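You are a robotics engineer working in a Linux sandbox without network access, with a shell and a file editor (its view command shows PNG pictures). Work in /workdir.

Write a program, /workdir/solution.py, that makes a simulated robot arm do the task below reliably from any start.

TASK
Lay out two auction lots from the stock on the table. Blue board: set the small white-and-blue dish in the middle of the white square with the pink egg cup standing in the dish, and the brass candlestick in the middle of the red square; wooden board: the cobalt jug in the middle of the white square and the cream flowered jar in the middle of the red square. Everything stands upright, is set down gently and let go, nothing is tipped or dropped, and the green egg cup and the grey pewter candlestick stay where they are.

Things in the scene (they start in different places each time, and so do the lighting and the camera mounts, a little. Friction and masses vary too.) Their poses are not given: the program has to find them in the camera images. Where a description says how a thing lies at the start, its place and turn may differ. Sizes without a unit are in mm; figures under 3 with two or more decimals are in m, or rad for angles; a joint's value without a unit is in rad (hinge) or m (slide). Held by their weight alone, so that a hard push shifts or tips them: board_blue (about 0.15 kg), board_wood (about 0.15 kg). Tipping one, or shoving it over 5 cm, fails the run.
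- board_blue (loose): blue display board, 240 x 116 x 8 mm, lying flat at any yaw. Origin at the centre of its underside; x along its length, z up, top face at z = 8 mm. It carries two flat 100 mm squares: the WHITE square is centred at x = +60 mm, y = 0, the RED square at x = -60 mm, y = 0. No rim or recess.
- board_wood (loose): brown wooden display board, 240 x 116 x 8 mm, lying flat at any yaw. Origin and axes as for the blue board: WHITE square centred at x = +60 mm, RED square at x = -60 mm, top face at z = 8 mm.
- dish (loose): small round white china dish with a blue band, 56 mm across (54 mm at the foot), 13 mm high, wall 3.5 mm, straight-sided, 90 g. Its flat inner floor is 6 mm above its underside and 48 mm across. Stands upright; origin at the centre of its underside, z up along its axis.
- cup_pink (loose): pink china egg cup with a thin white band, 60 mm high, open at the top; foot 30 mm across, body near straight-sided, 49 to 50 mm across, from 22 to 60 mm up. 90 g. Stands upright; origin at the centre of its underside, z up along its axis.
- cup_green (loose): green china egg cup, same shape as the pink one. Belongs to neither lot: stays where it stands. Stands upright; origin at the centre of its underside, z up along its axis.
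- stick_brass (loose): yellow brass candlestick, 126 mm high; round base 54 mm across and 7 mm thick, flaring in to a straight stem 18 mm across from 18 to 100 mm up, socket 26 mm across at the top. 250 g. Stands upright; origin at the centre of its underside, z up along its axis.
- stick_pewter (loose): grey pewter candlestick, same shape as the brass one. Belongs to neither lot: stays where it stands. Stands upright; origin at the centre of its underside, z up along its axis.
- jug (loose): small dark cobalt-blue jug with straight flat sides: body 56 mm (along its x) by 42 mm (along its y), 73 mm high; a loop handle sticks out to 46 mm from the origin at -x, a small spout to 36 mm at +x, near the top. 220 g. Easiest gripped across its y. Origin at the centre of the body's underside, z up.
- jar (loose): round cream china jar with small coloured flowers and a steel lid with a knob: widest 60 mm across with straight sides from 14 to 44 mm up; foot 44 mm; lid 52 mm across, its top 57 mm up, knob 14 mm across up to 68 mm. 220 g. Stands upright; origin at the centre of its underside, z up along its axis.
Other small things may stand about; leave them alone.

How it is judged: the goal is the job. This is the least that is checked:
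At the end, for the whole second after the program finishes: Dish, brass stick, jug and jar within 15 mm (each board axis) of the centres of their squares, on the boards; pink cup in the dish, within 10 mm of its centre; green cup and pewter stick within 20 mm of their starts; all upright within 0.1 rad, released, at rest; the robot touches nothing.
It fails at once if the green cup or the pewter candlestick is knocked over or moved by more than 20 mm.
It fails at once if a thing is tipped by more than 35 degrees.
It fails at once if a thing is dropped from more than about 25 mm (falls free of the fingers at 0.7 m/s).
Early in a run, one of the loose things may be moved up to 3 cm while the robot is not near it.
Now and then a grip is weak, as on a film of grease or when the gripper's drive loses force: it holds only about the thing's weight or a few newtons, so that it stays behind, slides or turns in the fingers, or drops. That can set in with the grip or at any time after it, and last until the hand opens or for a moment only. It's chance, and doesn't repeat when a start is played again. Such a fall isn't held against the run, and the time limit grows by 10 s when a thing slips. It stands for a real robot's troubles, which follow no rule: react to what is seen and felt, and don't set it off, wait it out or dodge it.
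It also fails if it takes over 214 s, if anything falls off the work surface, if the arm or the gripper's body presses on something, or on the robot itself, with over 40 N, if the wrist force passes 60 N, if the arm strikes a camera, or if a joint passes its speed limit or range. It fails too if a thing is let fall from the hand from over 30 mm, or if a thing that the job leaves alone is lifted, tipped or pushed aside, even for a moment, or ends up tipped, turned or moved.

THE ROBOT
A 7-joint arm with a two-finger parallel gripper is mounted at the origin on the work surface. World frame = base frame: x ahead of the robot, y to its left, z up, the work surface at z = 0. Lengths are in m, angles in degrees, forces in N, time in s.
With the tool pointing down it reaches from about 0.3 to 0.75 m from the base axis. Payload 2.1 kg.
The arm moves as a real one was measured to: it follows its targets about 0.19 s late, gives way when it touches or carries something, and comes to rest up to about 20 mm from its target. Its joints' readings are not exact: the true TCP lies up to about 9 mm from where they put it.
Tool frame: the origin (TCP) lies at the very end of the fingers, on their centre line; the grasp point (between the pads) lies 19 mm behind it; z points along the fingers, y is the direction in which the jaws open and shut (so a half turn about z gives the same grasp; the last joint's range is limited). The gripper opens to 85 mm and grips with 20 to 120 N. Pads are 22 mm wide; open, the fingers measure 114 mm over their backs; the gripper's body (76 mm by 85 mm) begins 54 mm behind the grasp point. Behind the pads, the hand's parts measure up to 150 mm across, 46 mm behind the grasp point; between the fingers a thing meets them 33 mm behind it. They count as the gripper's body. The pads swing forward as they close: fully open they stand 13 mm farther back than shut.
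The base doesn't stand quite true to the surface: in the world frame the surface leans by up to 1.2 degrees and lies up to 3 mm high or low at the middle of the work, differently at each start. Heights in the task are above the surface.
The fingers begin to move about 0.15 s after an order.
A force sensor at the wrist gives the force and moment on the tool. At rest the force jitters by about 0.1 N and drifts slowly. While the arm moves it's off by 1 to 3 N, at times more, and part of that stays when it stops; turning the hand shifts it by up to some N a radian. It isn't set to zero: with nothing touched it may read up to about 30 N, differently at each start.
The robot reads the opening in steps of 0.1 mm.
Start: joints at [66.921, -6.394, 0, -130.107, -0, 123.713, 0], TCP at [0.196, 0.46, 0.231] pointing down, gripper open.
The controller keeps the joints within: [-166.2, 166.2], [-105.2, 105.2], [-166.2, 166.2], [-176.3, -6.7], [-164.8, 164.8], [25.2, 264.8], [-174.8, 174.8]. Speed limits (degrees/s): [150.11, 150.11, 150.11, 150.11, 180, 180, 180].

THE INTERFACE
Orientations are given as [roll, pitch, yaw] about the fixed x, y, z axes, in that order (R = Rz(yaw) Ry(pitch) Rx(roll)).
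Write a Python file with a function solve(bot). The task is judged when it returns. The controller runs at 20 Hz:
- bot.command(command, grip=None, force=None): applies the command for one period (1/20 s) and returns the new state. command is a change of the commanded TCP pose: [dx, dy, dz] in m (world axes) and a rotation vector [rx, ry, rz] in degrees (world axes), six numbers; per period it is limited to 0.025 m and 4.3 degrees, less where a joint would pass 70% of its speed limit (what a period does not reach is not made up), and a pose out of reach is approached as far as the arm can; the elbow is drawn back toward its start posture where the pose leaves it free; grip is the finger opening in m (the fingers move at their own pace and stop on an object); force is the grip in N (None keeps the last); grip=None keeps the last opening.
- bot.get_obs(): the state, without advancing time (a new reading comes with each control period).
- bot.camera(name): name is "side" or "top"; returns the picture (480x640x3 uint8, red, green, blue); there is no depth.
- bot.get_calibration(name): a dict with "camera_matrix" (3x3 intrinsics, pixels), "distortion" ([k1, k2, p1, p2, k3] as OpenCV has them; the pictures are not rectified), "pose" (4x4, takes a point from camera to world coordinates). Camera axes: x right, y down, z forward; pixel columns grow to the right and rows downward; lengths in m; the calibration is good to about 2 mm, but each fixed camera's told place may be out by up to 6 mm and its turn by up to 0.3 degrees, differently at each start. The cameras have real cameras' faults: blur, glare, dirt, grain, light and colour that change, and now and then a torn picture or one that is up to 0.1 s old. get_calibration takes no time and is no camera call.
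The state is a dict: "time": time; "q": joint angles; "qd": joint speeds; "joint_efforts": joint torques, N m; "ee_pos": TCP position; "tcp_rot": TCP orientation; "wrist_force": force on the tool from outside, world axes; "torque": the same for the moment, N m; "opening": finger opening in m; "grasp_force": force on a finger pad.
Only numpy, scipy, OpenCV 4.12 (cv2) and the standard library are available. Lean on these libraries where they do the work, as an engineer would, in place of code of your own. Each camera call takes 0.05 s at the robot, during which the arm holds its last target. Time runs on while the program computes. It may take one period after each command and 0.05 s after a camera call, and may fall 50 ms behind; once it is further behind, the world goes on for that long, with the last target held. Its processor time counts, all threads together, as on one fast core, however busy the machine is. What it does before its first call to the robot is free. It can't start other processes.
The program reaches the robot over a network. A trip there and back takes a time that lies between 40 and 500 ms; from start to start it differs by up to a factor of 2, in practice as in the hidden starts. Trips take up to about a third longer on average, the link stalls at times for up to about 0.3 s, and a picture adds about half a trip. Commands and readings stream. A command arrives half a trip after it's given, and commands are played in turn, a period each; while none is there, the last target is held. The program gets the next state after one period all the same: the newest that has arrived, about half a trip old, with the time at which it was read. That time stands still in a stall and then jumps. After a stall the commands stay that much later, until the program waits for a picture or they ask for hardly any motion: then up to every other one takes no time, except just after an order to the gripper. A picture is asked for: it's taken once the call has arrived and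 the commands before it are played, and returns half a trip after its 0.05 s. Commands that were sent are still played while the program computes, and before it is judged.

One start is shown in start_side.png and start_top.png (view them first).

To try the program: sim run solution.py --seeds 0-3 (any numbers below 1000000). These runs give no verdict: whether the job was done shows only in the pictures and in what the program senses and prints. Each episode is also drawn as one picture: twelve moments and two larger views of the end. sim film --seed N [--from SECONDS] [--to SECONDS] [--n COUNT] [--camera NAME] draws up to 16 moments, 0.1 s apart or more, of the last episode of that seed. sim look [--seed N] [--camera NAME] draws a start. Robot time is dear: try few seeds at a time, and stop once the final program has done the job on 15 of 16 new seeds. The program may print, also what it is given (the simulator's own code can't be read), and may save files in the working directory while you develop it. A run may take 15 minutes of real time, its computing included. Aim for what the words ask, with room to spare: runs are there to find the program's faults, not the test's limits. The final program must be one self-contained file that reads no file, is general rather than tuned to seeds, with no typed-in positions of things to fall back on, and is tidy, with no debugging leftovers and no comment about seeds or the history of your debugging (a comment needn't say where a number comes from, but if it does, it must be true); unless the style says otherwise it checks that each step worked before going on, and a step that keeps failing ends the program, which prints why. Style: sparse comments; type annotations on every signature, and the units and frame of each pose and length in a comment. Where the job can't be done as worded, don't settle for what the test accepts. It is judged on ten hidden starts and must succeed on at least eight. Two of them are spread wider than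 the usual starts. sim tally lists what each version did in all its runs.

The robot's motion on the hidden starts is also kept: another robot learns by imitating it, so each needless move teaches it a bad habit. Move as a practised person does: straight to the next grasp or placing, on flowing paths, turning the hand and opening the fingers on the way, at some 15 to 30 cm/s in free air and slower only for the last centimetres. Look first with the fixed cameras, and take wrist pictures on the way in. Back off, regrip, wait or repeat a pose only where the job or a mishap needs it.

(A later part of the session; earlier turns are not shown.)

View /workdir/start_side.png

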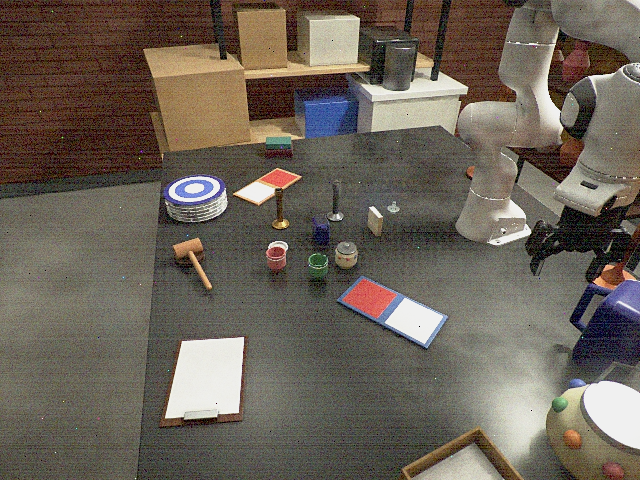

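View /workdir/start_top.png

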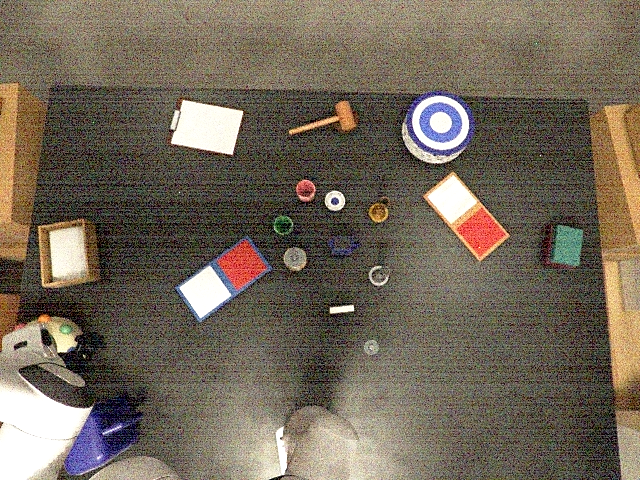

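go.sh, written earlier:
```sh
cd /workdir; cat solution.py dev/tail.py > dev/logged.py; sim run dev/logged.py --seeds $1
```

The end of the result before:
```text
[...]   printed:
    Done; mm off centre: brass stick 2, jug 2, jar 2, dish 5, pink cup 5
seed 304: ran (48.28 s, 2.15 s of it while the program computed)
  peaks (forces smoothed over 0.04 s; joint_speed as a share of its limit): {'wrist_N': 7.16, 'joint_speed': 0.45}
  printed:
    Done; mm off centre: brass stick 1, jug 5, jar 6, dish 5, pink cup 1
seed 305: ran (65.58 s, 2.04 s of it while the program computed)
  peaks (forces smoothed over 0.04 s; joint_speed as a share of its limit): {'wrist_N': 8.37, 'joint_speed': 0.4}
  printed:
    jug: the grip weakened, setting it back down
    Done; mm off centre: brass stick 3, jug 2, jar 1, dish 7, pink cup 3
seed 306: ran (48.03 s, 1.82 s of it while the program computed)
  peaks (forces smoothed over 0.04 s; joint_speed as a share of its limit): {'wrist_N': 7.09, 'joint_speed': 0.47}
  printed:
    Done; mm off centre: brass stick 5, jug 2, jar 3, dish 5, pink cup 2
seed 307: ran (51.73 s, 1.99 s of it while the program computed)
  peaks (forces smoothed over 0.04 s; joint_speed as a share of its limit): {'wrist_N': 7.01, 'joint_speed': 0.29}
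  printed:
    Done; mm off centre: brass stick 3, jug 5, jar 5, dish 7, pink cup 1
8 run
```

```bash
cd /workdir; sim run solution.py --seeds 308-315 | grep -v "drawn"; sim tally | tail -3; python3 - <<'E'
import cv2,glob,numpy as np
ims=[cv2.imread(sorted(glob.glob(f'pics/film_*_{s}.png'))[-1]) for s in range(300,316)]
for k in(0,1):
    t=[]
    for s,i in enumerate(ims[8*k:8*k+8]):
        e=i[675:];a=cv2.resize(np.hstack([e[115:325,80:500],e[140:420,740:1050][:210*4//3][::1].copy() if 0 else cv2.resize(e[140:420,740:1060],(240,210))]),None,fx=1.45,fy=1.45,interpolation=cv2.INTER_CUBIC)
        b=cv2.resize(e[140:420,740:1060],None,fx=1.7,fy=1.7,interpolation=cv2.INTER_CUBIC);a=cv2.resize(e[95:345,70:510],None,fx=1,fy=1)
        a=np.hstack([cv2.copyMakeBorder(a,113,113,0,0,0),b]);cv2.putText(a,str(300+8*k+s),(5,40),0,1,(0,255,255),2);t.append(a)
    cv2.imwrite(f'pics/a{k}.png',np.vstack([np.hstack(t[j:j+2]) for j in range(0,8,2)]))
E
```

View /workdir/pics/a0.png

View /workdir/pics/a1.png

```text
seed 308: ran (53.16 s, 1.52 s of it while the program computed)
  peaks (forces smoothed over 0.04 s; joint_speed as a share of its limit): {'wrist_N': 8.68, 'joint_speed': 0.39}
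  printed:
    Done; mm off centre: brass stick 1, jug 4, jar 4, dish 5, pink cup 3
seed 309: ran (57.03 s, 2.33 s of it while the program computed)
  peaks (forces smoothed over 0.04 s; joint_speed as a share of its limit): {'wrist_N': 9.47, 'joint_speed': 0.41}
  printed:
    brass stick: it slipped out of the fingers
    Done; mm off centre: brass stick 4, jug 5, jar 4, dish 2, pink cup 2
seed 310: ran (47.83 s, 1.72 s of it while the program computed)
  peaks (forces smoothed over 0.04 s; joint_speed as a share of its limit): {'wrist_N': 9.77, 'joint_speed': 0.31}
  printed:
    Done; mm off centre: brass stick 3, jug 8, jar 4, dish 5, pink cup 2
seed 311: ran (55.78 s, 1.48 s of it while the program computed)
  peaks (forces smoothed over 0.04 s; joint_speed as a share of its limit): {'wrist_N': 9.9, 'joint_speed': 0.37}
  printed:
    Done; mm off centre: brass stick 5, jug 2, jar 6, dish 5, pink cup 2
seed 312: ran (50.88 s, 2.53 s of it while the program computed)
  peaks (forces smoothed over 0.04 s; joint_speed as a share of its limit): {'wrist_N': 7.98, 'joint_speed': 0.36}
  printed:
    Done; mm off centre: brass stick 4, jug 7, jar 6, dish 6, pink cup 2
seed 313: ran (46.52 s, 2.33 s of it while the program computed)
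  peaks (forces smoothed over 0.04 s; joint_speed as a share of its limit): {'wrist_N': 16.4, 'joint_speed': 0.31}
  printed:
    jar: bad grip, 0 mm at 1 N
    jar: bad grip, 67 mm at 50 N
    Stopped: the jar does not fit the fingers as it should: it may have toppled
seed 314: ran (62.71 s, 2.83 s of it while the program computed)
  peaks (forces smoothed over 0.04 s; joint_speed as a share of its limit): {'wrist_N': 10.63, 'joint_speed': 0.41}
  printed:
    pink cup: the grip weakened, setting it back down
    Done; mm off centre: brass stick 2, jug 2, jar 1, dish 5, pink cup 3
seed 315: ran (50.18 s, 1.65 s of it while the program computed)
  peaks (forces smoothed over 0.04 s; joint_speed as a share of its limit): {'wrist_N': 7.13, 'joint_speed': 0.49}
  printed:
    jar: bad grip, 0 mm at 0 N
    jar: bad grip, 0 mm at 0 N
    Stopped: the jar does not fit the fingers as it should: it may have toppled
8 run
version 9, solution.py: 8 runs, on seeds 200-207; peak wrist force 11 N, highest fall 0 mm, largest shift of a thing to be left alone 0 mm
version 10, dev/logged.py: 4 runs, on seeds 200,203-204,207; peak wrist force 11 N, highest fall 0 mm, largest shift of a thing to be left alone 0 mm
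version 11, solution.py as it stands: 16 runs, on seeds 300-315; peak wrist force 16 N, highest fall 0 mm, largest shift of a thing to be left alone 0 mm
```

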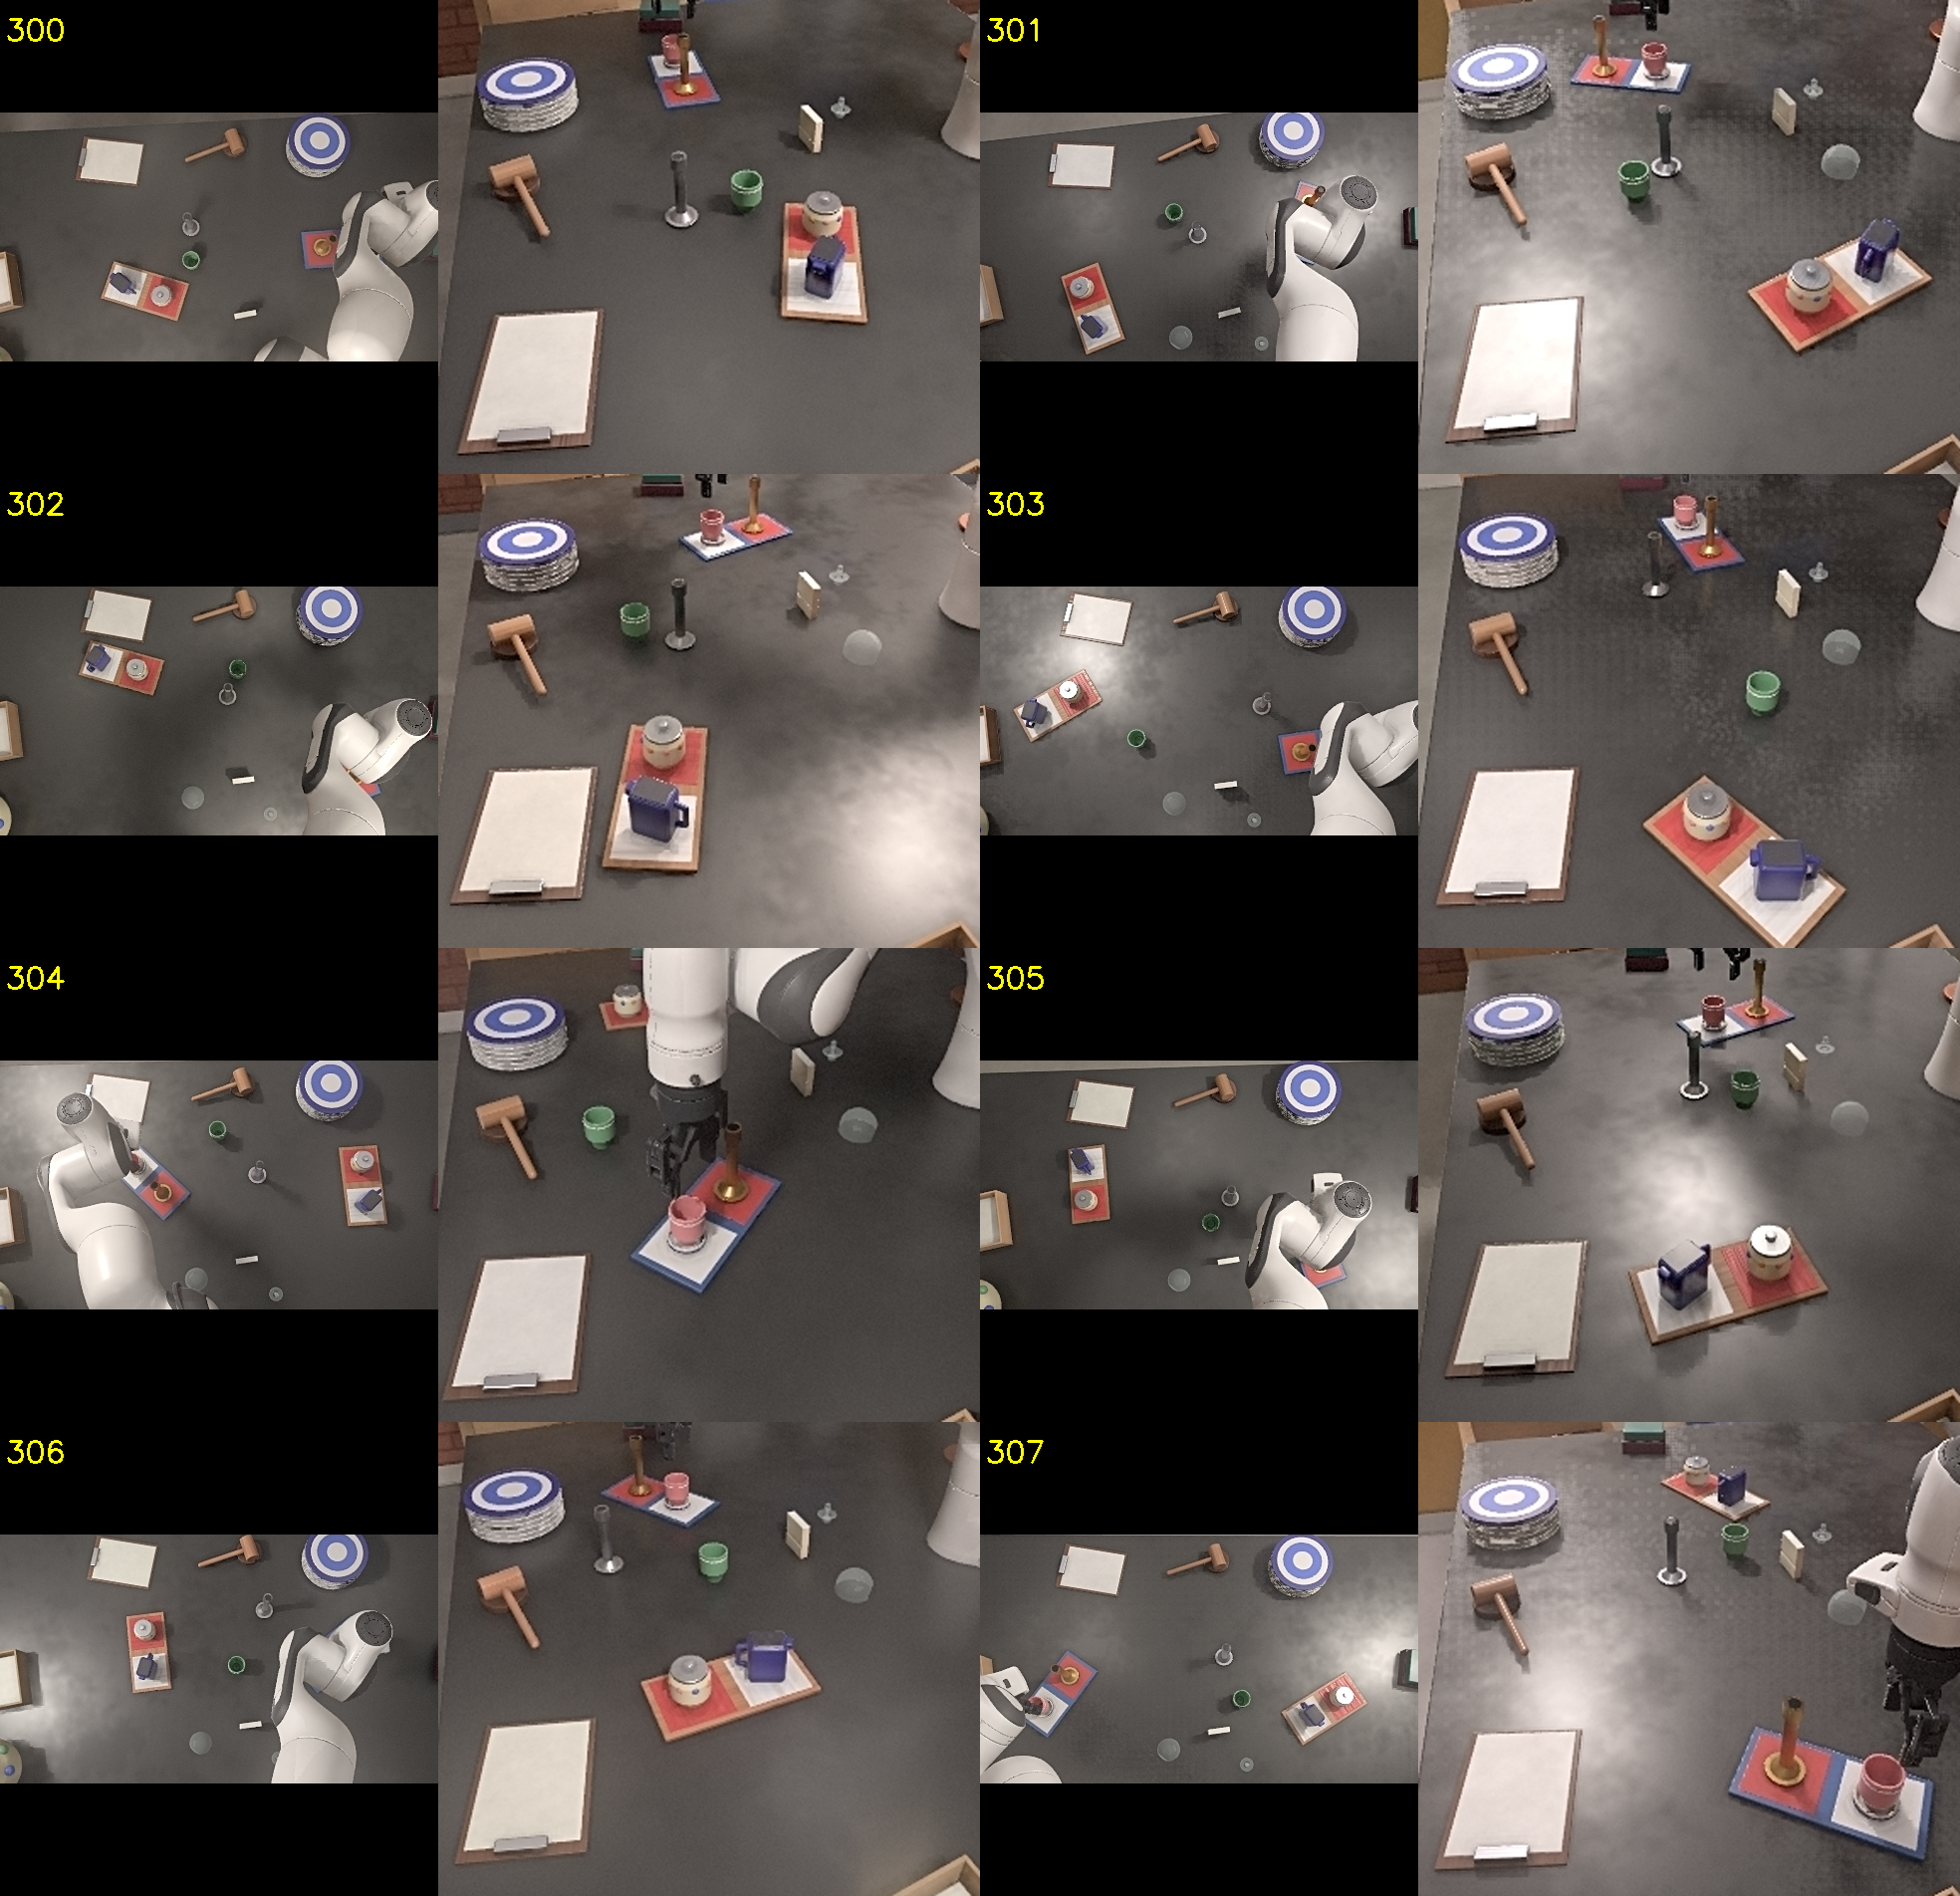

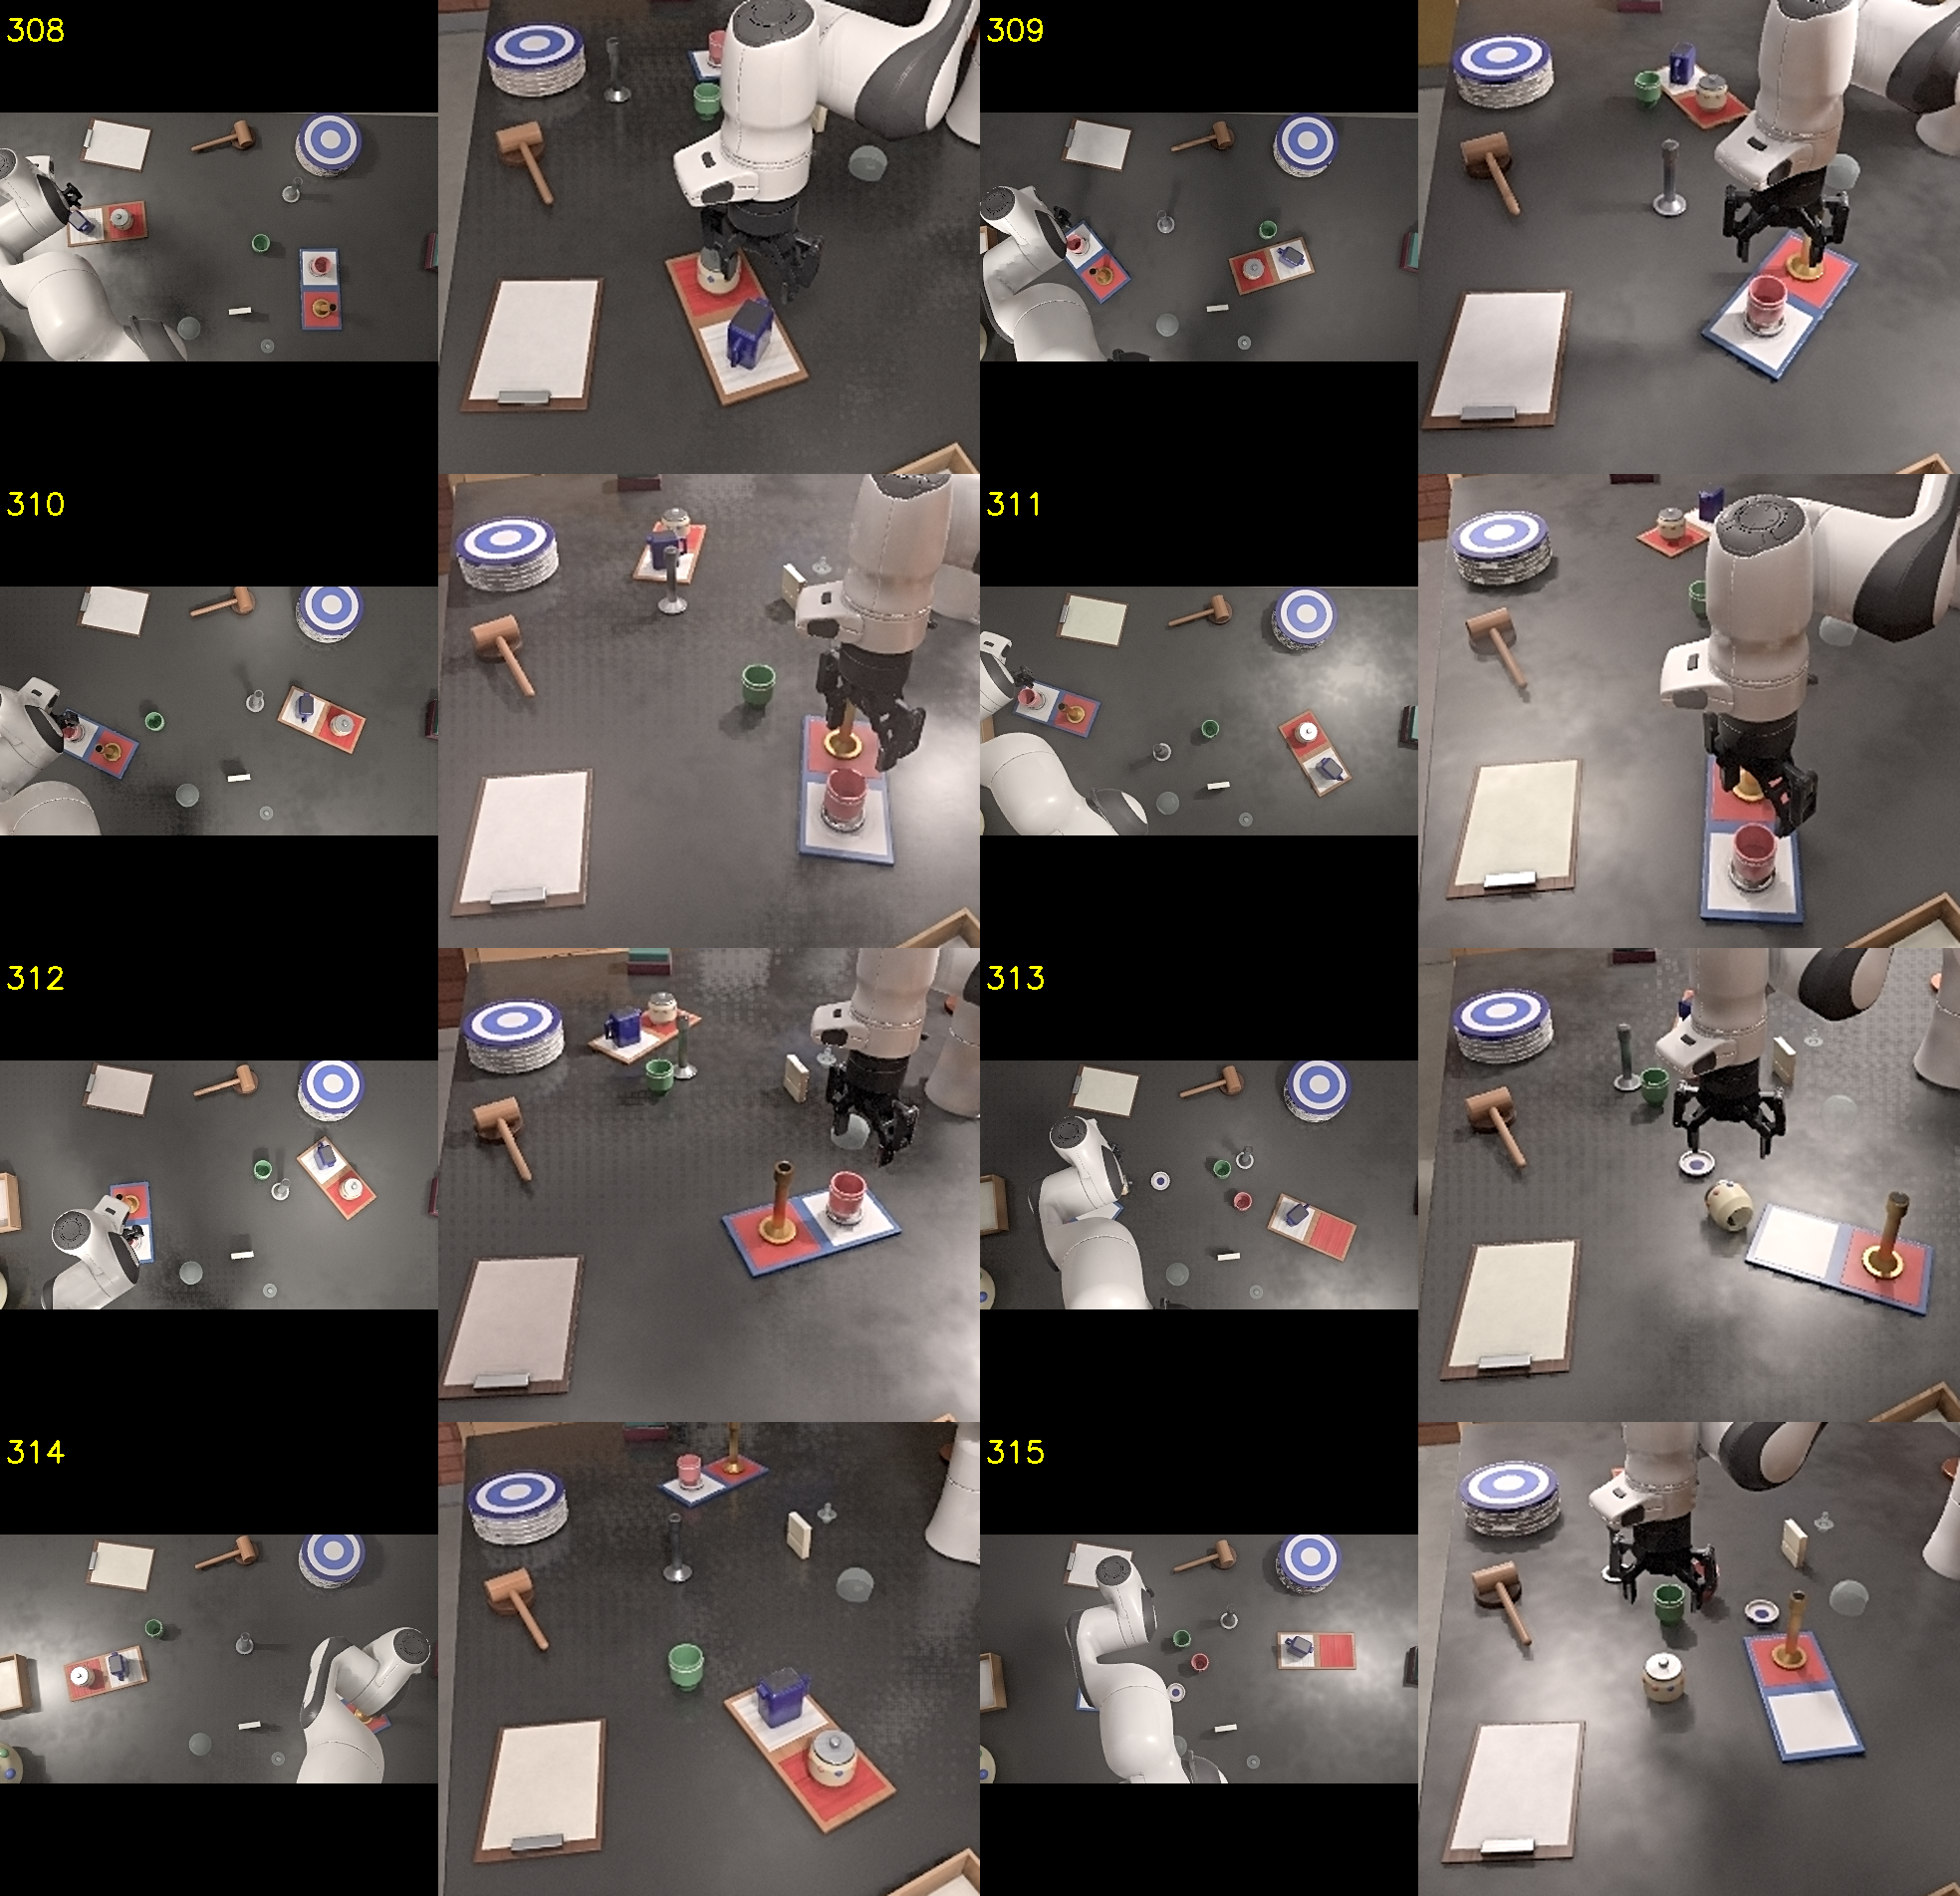

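```bash
cd /workdir; bash dev/go.sh 313,315 | grep -v drawn; for f in $(ls logs/* | tail -2); do echo $f; python3 dev/an.py $f | grep -E "jar'[,\]]|'jar'|lag|wrist" | cut -c1-170; done; sim film --seed 315 --from 24 --to 33 --n 16 --camera side
```

```text
seed 313: ran (46.71 s, 2.55 s of it while the program computed)
  peaks (forces smoothed over 0.04 s; joint_speed as a share of its limit): {'wrist_N': 16.27, 'joint_speed': 0.31}
  printed:
    jar: bad grip, 0 mm at 1 N
    jar: bad grip, 67 mm at 50 N
    Stopped: the jar does not fit the fingers as it should: it may have toppled
    log /workdir/logs/1799223632_50455.pkl
seed 315: ran (57.39 s, 2.52 s of it while the program computed)
  peaks (forces smoothed over 0.04 s; joint_speed as a share of its limit): {'wrist_N': 10.91, 'joint_speed': 0.49}
  printed:
    Done; mm off centre: brass stick 4, jug 3, jar 2, dish 3, pink cup 1
    log /workdir/logs/1799223648_21456.pkl
2 run
logs/1799223632_50455.pkl
lag 9 [ 3.8  1.8  0.4  0.4  1.6 -2.  -1.1  0.6  0.2 -0.5  3.1 -1.8 -0.  16.6 -7.5  2.7 -2.4  5.1  1.1  3.1 -1.9 -0. ]
 16.6- 16.6  238 put ('jar', array([0.5, 0.2]))
 23.2- 23.2  353 put ('jar', array([0.5, 0.2]))
 26.8- 26.8  417 put ('jar', array([0.5, 0.2]))
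 32.9- 32.9  529 put ('jar', array([0.5, 0.2]))
 38.0- 38.0  598 put ('jar', array([0.5, 0.3]))
 32.9- 38.8  598 search ['jar', [array([0.5, 0.2])]]
 31.0- 38.8  598 recover ['jar', array([0.5, 0.2])]
logs/1799223648_21456.pkl
lag 9 [-0.8 -1.6  3.2  1.4 -1.1 -1.5 -2.2 -0.7  0.7  0.6  1.9 -1.8  1.5  4.5  8.2  0.6 -1.2  3.6 -0.9  1.7 -1.4 -0. ]
 16.5- 16.5  224 put ('jar', array([0.6, 0.2]))
 21.9- 21.9  309 put ('jar', array([0.6, 0.2]))
 27.1- 27.8  401 close ['jar']
 21.9- 27.8  401 pick ('jar', array([621.5, 210.9,  20.8,  64. ]), 85, 65)
 33.9- 34.5  525 let_go ['jar', 0.08399999999999999]
picture: /workdir/pics/part_1_315.png
```

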